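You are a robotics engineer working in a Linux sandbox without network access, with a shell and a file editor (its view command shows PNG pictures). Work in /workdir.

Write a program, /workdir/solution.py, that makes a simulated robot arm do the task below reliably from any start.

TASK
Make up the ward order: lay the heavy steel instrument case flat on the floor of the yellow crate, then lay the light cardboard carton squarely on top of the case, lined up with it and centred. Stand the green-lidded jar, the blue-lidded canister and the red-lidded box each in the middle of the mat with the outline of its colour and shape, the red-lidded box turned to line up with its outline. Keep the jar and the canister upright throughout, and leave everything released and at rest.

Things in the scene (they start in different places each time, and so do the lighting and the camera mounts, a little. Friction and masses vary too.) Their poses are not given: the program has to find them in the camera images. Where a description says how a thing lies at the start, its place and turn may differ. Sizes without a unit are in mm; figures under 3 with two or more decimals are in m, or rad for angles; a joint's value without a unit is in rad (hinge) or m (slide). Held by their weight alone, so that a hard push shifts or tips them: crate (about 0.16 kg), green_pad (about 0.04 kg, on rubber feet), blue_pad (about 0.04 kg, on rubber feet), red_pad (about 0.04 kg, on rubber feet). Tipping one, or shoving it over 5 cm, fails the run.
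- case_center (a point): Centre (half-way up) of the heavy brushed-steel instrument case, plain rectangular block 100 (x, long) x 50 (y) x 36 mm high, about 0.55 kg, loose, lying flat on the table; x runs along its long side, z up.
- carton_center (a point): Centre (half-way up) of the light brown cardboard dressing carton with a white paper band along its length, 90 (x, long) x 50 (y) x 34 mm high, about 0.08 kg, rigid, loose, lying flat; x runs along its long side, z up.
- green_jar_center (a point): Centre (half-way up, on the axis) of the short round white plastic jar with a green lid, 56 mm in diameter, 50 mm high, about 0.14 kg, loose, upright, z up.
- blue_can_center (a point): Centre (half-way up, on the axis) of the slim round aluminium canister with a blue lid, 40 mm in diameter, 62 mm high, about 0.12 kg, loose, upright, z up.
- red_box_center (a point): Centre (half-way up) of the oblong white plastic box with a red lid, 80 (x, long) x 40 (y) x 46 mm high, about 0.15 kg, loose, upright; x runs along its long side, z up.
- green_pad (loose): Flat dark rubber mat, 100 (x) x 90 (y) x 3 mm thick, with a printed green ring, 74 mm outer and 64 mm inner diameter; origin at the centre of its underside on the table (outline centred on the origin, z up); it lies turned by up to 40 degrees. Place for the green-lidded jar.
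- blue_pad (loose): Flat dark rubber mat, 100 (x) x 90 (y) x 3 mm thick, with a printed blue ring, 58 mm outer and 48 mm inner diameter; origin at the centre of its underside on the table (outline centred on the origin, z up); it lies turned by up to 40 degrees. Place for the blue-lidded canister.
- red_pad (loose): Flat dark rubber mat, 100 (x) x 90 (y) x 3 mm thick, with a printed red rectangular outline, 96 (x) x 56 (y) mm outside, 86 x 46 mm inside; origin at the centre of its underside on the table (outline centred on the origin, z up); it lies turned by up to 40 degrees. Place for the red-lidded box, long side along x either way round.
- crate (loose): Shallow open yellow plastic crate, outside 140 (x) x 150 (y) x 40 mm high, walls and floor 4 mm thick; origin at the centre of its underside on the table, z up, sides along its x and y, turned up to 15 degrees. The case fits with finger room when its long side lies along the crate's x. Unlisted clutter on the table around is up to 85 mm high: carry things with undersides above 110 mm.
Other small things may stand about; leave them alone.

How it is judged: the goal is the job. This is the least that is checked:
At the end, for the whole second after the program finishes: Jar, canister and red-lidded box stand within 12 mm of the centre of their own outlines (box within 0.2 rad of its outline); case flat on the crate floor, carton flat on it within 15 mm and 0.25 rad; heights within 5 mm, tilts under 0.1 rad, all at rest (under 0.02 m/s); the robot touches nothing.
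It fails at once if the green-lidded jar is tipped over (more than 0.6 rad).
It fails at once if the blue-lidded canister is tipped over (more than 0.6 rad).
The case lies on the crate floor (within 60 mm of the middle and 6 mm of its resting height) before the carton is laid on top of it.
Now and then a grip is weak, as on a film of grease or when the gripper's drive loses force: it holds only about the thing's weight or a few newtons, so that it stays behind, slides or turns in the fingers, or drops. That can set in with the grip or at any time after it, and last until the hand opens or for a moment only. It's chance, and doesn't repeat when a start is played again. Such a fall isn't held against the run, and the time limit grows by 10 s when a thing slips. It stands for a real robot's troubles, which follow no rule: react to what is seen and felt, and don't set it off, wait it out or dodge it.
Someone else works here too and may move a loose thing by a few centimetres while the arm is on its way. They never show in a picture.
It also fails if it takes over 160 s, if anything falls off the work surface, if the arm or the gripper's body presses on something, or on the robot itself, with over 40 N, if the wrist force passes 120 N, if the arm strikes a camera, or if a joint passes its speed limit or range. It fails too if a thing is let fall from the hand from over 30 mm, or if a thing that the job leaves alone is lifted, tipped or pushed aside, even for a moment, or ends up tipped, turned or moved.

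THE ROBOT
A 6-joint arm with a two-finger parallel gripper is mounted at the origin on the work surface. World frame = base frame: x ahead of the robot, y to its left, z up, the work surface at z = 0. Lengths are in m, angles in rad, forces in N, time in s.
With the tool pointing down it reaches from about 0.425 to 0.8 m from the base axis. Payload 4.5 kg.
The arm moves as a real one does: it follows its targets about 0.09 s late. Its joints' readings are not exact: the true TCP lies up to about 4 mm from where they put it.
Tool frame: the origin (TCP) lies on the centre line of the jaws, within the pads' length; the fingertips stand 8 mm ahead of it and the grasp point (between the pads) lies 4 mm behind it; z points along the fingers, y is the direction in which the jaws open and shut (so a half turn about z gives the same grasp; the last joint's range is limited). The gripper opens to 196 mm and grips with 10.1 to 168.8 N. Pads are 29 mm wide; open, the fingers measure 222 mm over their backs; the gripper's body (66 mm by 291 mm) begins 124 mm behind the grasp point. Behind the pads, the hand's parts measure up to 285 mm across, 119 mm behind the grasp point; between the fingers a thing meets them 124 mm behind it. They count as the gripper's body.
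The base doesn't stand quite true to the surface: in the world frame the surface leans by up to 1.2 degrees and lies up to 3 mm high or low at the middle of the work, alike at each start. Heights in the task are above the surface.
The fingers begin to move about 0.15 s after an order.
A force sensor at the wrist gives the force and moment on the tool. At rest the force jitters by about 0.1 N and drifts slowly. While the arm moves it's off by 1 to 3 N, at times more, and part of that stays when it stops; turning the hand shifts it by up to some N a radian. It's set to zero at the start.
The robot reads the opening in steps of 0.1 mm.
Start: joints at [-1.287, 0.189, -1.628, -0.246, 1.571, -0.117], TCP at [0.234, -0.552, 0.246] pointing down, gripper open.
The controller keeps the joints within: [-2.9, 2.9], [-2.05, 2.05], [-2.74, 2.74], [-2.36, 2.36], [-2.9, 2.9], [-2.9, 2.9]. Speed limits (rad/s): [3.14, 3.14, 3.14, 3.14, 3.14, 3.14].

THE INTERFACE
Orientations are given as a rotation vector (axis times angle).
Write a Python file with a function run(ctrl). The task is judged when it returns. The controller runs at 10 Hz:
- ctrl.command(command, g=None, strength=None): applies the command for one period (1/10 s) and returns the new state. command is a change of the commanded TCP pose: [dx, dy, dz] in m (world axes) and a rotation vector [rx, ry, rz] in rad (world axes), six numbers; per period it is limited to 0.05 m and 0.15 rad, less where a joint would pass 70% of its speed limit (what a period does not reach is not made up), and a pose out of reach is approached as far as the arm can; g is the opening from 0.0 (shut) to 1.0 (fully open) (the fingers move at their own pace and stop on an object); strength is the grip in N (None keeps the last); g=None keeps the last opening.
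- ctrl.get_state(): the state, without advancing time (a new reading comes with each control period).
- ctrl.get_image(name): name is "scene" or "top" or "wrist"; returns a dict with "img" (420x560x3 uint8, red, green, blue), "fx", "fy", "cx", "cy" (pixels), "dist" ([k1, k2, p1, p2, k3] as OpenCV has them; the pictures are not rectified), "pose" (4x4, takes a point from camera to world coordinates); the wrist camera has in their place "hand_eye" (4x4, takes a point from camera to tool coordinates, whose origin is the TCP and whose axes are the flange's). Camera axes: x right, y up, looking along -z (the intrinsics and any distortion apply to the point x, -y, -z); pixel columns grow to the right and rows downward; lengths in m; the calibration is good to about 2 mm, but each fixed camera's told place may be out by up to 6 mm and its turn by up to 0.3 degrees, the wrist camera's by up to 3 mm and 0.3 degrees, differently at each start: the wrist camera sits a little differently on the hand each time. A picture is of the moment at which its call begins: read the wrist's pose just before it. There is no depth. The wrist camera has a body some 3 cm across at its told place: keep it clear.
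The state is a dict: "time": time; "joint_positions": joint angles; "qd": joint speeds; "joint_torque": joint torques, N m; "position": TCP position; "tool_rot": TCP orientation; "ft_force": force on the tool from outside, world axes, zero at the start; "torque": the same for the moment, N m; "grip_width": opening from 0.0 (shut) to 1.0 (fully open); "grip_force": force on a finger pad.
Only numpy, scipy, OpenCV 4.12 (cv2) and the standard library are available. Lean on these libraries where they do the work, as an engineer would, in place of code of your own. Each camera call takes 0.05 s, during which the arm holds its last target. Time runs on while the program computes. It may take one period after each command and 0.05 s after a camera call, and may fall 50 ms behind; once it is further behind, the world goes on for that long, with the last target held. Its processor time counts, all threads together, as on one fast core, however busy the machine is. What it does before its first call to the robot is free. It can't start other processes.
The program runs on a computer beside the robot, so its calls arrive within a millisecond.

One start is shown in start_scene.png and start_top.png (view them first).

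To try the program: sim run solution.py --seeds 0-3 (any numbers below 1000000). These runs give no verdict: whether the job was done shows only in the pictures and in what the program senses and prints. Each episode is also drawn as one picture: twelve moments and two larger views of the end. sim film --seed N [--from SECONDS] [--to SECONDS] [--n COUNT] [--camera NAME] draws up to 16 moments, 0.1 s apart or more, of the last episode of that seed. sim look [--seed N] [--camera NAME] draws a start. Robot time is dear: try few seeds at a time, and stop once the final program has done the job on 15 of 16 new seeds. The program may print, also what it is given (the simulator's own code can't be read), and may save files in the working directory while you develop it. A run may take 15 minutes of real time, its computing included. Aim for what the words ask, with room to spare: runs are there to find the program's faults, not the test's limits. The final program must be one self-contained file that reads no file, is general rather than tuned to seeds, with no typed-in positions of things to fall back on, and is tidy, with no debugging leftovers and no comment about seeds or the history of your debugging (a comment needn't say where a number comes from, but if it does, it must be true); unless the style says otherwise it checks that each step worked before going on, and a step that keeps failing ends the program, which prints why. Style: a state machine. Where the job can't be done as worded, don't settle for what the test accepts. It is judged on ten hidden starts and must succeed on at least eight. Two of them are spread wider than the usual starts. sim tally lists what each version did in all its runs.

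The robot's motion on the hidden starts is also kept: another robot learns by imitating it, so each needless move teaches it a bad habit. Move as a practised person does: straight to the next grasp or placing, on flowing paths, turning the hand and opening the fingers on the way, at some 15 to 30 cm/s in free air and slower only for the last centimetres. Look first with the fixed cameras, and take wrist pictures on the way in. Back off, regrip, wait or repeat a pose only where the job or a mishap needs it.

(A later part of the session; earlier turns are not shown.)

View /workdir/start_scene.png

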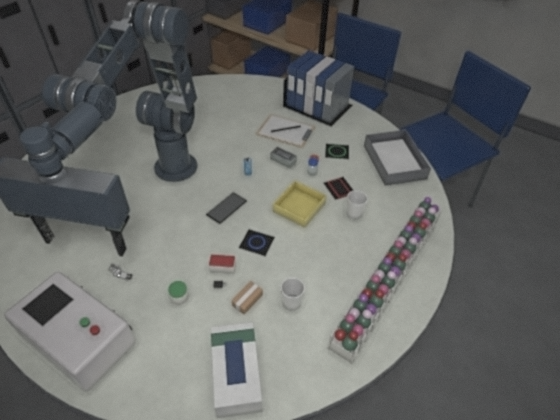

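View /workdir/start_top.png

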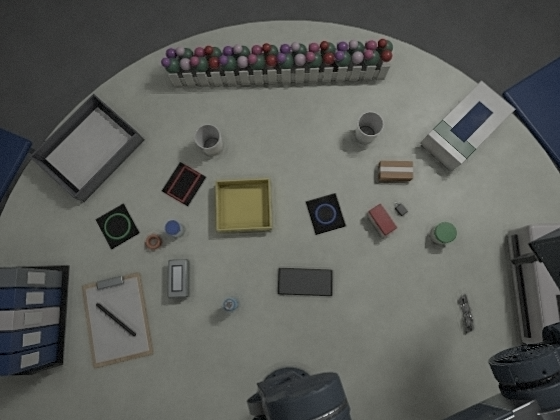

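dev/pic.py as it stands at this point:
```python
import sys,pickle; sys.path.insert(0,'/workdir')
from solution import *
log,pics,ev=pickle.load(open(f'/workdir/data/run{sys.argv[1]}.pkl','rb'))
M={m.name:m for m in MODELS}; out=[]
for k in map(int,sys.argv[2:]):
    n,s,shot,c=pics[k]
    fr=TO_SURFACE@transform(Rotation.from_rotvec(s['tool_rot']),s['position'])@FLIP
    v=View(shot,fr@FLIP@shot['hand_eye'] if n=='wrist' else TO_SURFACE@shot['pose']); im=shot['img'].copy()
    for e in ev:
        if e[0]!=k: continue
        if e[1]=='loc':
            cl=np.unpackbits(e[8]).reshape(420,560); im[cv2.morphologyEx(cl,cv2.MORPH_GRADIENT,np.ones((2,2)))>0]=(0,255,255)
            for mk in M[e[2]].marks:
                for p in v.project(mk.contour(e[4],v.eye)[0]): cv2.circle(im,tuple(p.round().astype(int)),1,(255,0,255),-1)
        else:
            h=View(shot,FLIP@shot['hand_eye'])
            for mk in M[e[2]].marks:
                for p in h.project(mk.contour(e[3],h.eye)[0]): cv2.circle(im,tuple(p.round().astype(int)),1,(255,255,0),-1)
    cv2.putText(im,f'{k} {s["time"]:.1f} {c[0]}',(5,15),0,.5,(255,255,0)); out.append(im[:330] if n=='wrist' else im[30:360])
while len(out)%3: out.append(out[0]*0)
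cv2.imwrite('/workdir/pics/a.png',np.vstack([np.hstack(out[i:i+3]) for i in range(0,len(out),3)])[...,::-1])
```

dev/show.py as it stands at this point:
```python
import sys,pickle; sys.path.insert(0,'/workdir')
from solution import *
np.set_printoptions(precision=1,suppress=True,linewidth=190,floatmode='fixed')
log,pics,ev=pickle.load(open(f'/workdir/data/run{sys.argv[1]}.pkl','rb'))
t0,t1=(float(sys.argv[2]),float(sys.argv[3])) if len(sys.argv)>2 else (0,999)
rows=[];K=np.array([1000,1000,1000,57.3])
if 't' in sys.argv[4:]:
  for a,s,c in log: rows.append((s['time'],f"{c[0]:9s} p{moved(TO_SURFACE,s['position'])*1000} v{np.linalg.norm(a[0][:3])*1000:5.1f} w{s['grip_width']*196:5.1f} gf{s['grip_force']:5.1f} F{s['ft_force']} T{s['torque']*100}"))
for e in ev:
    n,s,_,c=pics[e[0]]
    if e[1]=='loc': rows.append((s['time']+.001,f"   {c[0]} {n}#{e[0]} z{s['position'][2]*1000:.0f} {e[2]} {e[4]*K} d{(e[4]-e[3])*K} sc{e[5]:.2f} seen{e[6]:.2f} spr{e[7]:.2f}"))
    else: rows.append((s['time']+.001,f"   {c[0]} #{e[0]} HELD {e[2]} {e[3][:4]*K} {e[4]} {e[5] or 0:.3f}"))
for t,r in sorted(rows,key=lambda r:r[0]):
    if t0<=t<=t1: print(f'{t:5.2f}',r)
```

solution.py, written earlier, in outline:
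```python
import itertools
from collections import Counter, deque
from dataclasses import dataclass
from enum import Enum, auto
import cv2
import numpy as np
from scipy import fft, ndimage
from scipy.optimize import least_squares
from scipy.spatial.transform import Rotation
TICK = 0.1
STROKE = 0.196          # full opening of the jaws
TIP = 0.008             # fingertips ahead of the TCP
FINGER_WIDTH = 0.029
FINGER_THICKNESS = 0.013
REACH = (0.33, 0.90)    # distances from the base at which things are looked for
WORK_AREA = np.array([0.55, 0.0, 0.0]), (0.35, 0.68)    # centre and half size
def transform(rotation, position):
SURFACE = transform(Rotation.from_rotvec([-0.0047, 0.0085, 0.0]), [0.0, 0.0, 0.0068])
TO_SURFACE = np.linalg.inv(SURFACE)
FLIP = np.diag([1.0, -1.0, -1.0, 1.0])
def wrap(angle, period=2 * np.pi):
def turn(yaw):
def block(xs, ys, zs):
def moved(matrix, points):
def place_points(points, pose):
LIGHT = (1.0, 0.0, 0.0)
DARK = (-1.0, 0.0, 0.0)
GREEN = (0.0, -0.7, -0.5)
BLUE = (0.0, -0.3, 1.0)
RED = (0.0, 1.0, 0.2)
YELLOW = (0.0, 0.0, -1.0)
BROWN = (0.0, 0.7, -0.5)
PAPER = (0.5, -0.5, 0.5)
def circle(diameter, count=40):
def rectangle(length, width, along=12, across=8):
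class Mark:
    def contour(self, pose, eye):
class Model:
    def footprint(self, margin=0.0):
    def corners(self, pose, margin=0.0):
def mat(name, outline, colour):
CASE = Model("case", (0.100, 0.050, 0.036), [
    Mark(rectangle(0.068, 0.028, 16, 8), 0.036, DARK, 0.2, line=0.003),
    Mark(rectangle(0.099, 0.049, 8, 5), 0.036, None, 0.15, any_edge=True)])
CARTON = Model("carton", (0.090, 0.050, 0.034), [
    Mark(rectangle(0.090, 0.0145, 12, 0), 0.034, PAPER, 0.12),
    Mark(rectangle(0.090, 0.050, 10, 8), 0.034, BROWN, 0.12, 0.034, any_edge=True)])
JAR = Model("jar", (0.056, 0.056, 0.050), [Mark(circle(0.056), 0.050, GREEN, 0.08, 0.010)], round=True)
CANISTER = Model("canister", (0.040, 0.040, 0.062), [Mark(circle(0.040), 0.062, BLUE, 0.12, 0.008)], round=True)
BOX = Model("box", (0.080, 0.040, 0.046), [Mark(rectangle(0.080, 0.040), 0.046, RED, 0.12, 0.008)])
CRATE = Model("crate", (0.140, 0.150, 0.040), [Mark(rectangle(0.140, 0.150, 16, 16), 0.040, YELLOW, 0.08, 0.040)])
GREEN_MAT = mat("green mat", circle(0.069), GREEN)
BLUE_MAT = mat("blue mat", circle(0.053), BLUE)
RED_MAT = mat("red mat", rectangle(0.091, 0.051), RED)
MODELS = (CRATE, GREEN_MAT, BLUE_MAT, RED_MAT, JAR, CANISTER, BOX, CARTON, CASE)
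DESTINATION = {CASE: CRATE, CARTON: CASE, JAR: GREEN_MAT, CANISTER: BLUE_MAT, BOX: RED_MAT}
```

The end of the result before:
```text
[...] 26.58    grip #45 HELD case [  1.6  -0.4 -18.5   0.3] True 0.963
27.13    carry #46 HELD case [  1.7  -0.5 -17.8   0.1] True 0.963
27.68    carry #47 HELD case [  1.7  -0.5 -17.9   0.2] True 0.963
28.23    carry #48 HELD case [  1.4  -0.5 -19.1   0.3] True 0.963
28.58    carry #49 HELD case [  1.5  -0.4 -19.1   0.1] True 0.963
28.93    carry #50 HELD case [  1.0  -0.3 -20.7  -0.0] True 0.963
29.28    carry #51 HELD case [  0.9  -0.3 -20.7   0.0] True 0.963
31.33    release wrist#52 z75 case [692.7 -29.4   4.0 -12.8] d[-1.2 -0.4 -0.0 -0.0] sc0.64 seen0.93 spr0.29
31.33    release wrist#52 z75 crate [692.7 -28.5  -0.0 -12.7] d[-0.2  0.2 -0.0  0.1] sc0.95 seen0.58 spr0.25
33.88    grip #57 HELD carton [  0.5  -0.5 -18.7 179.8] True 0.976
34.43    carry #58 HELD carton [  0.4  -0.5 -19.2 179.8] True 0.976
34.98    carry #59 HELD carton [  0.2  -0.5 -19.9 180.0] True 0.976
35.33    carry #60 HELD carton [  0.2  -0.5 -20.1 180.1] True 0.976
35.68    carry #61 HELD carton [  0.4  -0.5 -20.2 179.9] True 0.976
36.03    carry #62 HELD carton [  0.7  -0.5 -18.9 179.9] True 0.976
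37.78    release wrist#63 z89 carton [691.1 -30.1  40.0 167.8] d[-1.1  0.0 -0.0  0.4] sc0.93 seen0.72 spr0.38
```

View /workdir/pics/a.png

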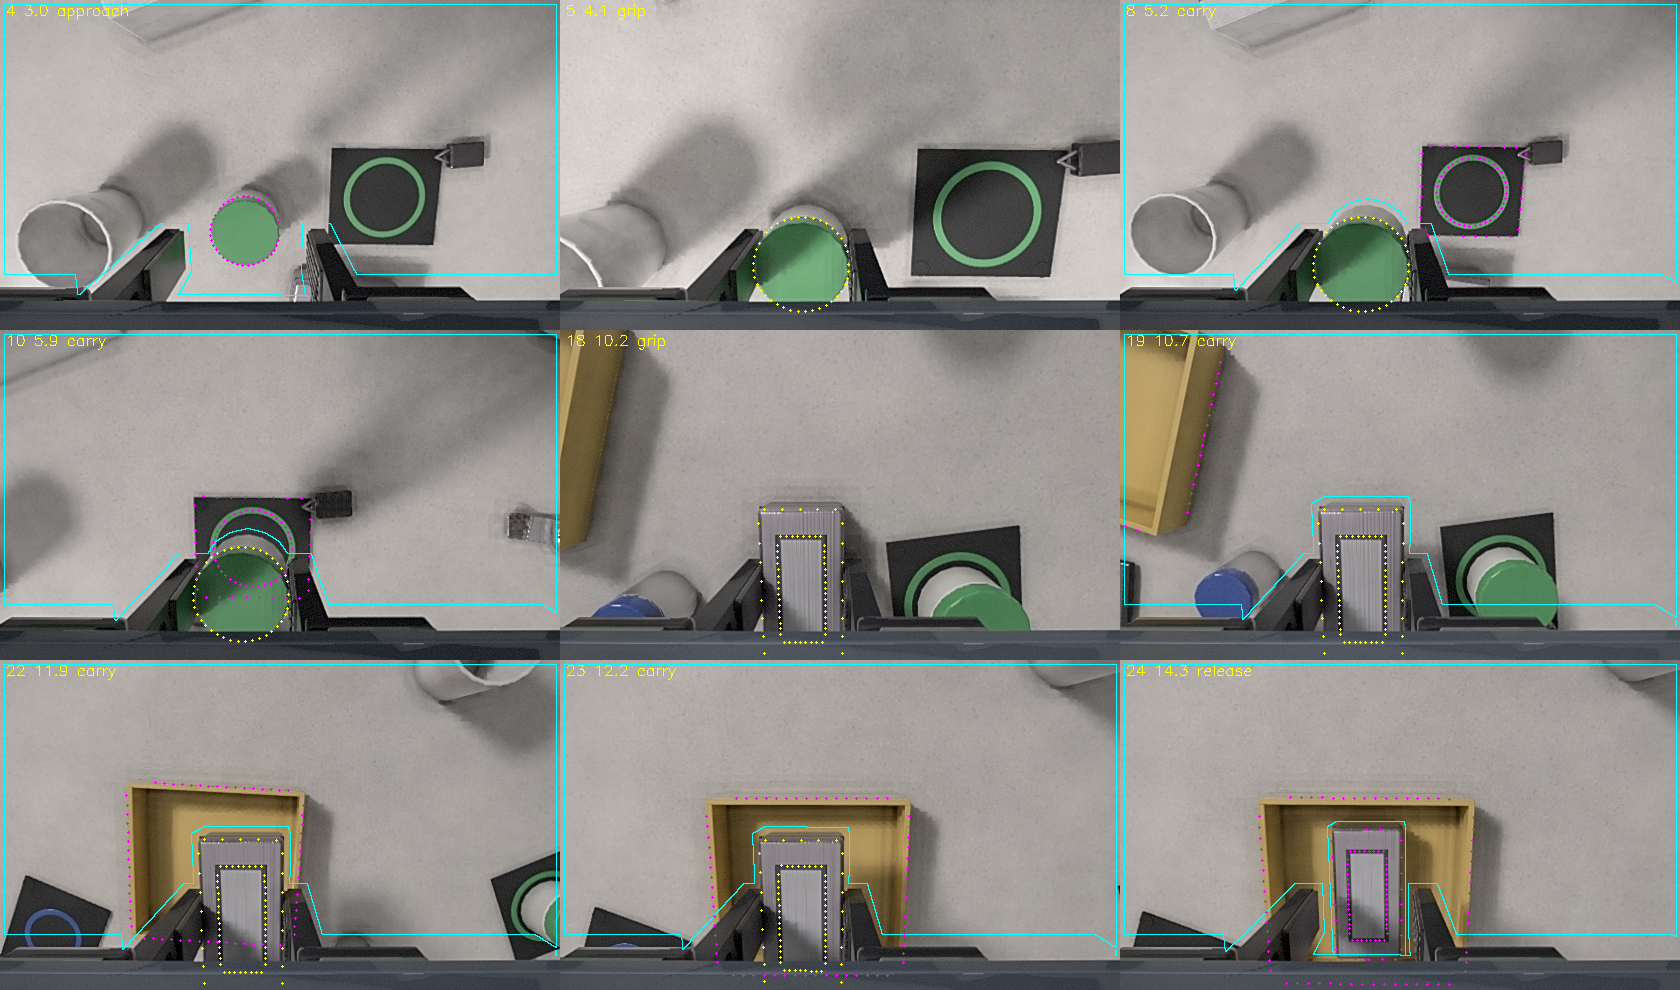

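```bash
cd /workdir; python3 dev/pic.py 4 6 14 24 29 30 40 44 52 63; python3 dev/show.py 4 | grep approach;  python3 - <<'E'
import sys,pickle; sys.path.insert(0,'/workdir')
from solution import *
np.set_printoptions(precision=2,suppress=True,linewidth=190)
for r,k,m in((4,40,JAR),(4,29,JAR),(4,14,CANISTER),(3,4,JAR),(3,41,BOX),(4,52,CASE)):
    log,pics,ev=pickle.load(open(f'/workdir/data/run{r}.pkl','rb'))
    n,s,shot,c=pics[k]
    fr=TO_SURFACE@transform(Rotation.from_rotvec(s['tool_rot']),s['position'])@FLIP
    v=View(shot,fr@FLIP@shot['hand_eye']); p=[e for e in ev if e[0]==k and e[2]==m.name][0][4]
    o=find_contour(v,m,p,4); print(m.name,o[2][::2],o[3][::2])
E
```

View /workdir/pics/a.png

```text
 2.63    approach wrist#2 z173 canister [ 493.6 -219.6   -0.0    0.0] d[ 1.5 -9.2 -0.0  0.0] sc0.99 seen0.25 spr0.75
 2.88    approach wrist#3 z158 canister [ 498.1 -220.3   -0.0    0.0] d[  6.0 -10.0   0.0   0.0] sc0.00 seen0.00 sprinf
 3.13    approach wrist#4 z144 canister [ 494.7 -218.2   -0.0    0.0] d[ 2.6 -7.9 -0.0  0.0] sc0.71 seen0.78 spr0.32
 3.13    approach wrist#4 z144 carton [ 469.0 -139.6    0.0  110.1] d[ -3.6 -43.8  -0.0  21.2] sc0.29 seen0.35 spr0.60
 3.48    approach wrist#5 z121 canister [ 494.8 -221.6   -0.0    0.0] d[ 0.1 -3.3 -0.0  0.0] sc0.65 seen1.00 spr0.30
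 9.38    approach wrist#15 z122 box [572.8 211.0  -0.0 -34.6] d[ 2.4 -7.6 -0.0 -0.7] sc0.98 seen0.78 spr0.34
 9.38    approach wrist#15 z122 case [605.4 301.5  -0.0 108.7] d[ 58.0 -56.0   0.0  25.8] sc0.00 seen0.15 sprinf
 9.73    approach wrist#16 z133 box [572.9 211.5  -0.0 -34.1] d[ 0.1  0.5 -0.0  0.6] sc0.91 seen0.65 spr0.35
10.08    approach wrist#17 z118 box [573.9 213.8  -0.0 -34.3] d[ 1.1  2.3 -0.0 -0.2] sc0.75 seen1.00 spr0.34
16.58    approach wrist#27 z118 jar [ 519.9 -380.2   -0.0   -0.0] d[27.6 38.0  0.0 -0.0] sc0.38 seen0.35 spr1.75
16.83    approach wrist#28 z133 jar [ 491.6 -427.6   -0.0   -0.0] d[-0.7 -9.4  0.0 -0.0] sc1.00 seen0.30 spr0.58
17.18    approach wrist#29 z122 jar [ 496.7 -425.9   -0.0   -0.0] d[ 5.0  1.8 -0.0 -0.0] sc0.62 seen1.00 spr0.31
24.78    approach wrist#41 z132 case [551.1 352.6  -0.0  81.8] d[ 3.7 -4.9 -0.0 -1.1] sc0.92 seen0.93 spr0.22
25.13    approach wrist#42 z133 case [551.2 353.9  -0.0  82.5] d[ 0.2  1.3 -0.0  0.7] sc0.84 seen0.99 spr0.22
25.48    approach wrist#43 z118 case [551.5 354.8  -0.0  81.9] d[ 0.3  0.9 -0.0 -0.6] sc0.83 seen0.96 spr0.23
25.83    approach wrist#44 z60 case [551.5 354.0  -0.0  81.9] d[-0.0 -0.8 -0.0 -0.0] sc0.84 seen0.80 spr0.35
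31.98    approach wrist#53 z133 carton [521.6 -99.3   0.0  93.4] d[49.0 -3.5 -0.0  4.5] sc0.45 seen0.43 spr0.44
32.23    approach wrist#54 z133 carton [ 475.0 -102.2   -0.0   88.5] d[ 2.4 -6.4 -0.0 -0.3] sc0.93 seen0.63 spr0.36
32.58    approach wrist#55 z133 carton [ 474.7 -103.2   -0.0   88.9] d[-0.3 -1.0 -0.0  0.4] sc0.89 seen0.77 spr0.32
32.93    approach wrist#56 z104 carton [ 474.5 -103.4   -0.0   88.4] d[-0.2 -0.2 -0.0 -0.4] sc0.85 seen1.00 spr0.30
jar [-2.93 -2.31 -2.48 -2.45 -1.98 -2.24  1.85 -0.6  -0.3  -0.19  0.02 -0.14 -0.57 -0.24 -0.15 -0.52 -0.52 -3.38 -2.35 -2.6 ] [1.   1.   1.   1.   1.   1.   1.   1.   1.   1.   1.   1.   1.   1.   1.   1.   1.   0.26 1.   1.  ]
jar [-3.43 -3.85 -3.59 -3.47 -2.78 -1.73 -0.83 -0.68 -0.4  -0.21  0.08  0.15  0.12 -0.12 -0.38 -0.85 -1.2  -1.52 -2.31 -3.12] [1. 1. 1. 1. 1. 1. 1. 1. 1. 1. 1. 1. 1. 1. 1. 1. 1. 1. 1. 1.]
canister [ 0.61 -0.05 -0.13  0.21 -0.2  -0.4  -0.27 -0.07 -0.34 -0.71 -1.15 -1.71 -3.   -0.11 -1.22 -1.46 -1.62 -0.62 -0.58 -1.34] [0.99 1.   1.   1.   1.   1.   1.   1.   1.   1.   1.   0.93 0.   0.7  0.61 0.46 0.59 0.87 0.81 0.89]
jar [-0.48 -0.42 -0.57 -0.36 -0.25 -0.11 -0.2  -0.28 -0.5  -0.63 -0.77 -0.93 -1.55 -2.01 -2.06 -1.98 -2.07 -2.36 -1.86 -1.02] [1. 1. 1. 1. 1. 1. 1. 1. 1. 1. 1. 1. 1. 1. 1. 1. 1. 1. 1. 1.]
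box [-0.35 -0.48 -0.41 -0.53 -0.39 -0.43 -0.6  -0.37 -0.47 -0.52 -0.41 -0.43 -0.43 -0.43 -0.43 -0.39 -0.51 -0.52 -0.82 -1.  ] [1. 1. 1. 1. 1. 1. 1. 1. 1. 1. 1. 1. 1. 1. 1. 1. 1. 1. 1. 1.]
case [-0.1  -0.25 -0.24 -0.17 -0.29 -0.34 -0.34 -0.22 -0.23 -0.18 -0.16 -0.16 -1.3  -1.29 -1.26 -1.14 -1.14 -1.16 -1.14 -1.1  -1.41 -1.37 -1.4  -1.45 -1.72 -1.91 -1.97 -2.32  0.97 -1.46 -2.01
  0.06  0.11 -2.43 -2.42 -3.62 -0.53] [1.   1.   1.   1.   1.   1.   1.   1.   1.   1.   1.   1.   1.   1.   1.   1.   1.   1.   1.   1.   1.   1.   1.   1.   1.   1.   1.   1.   0.77 1.   1.   1.   1.   1.   1.   1.   0.6 ]
```

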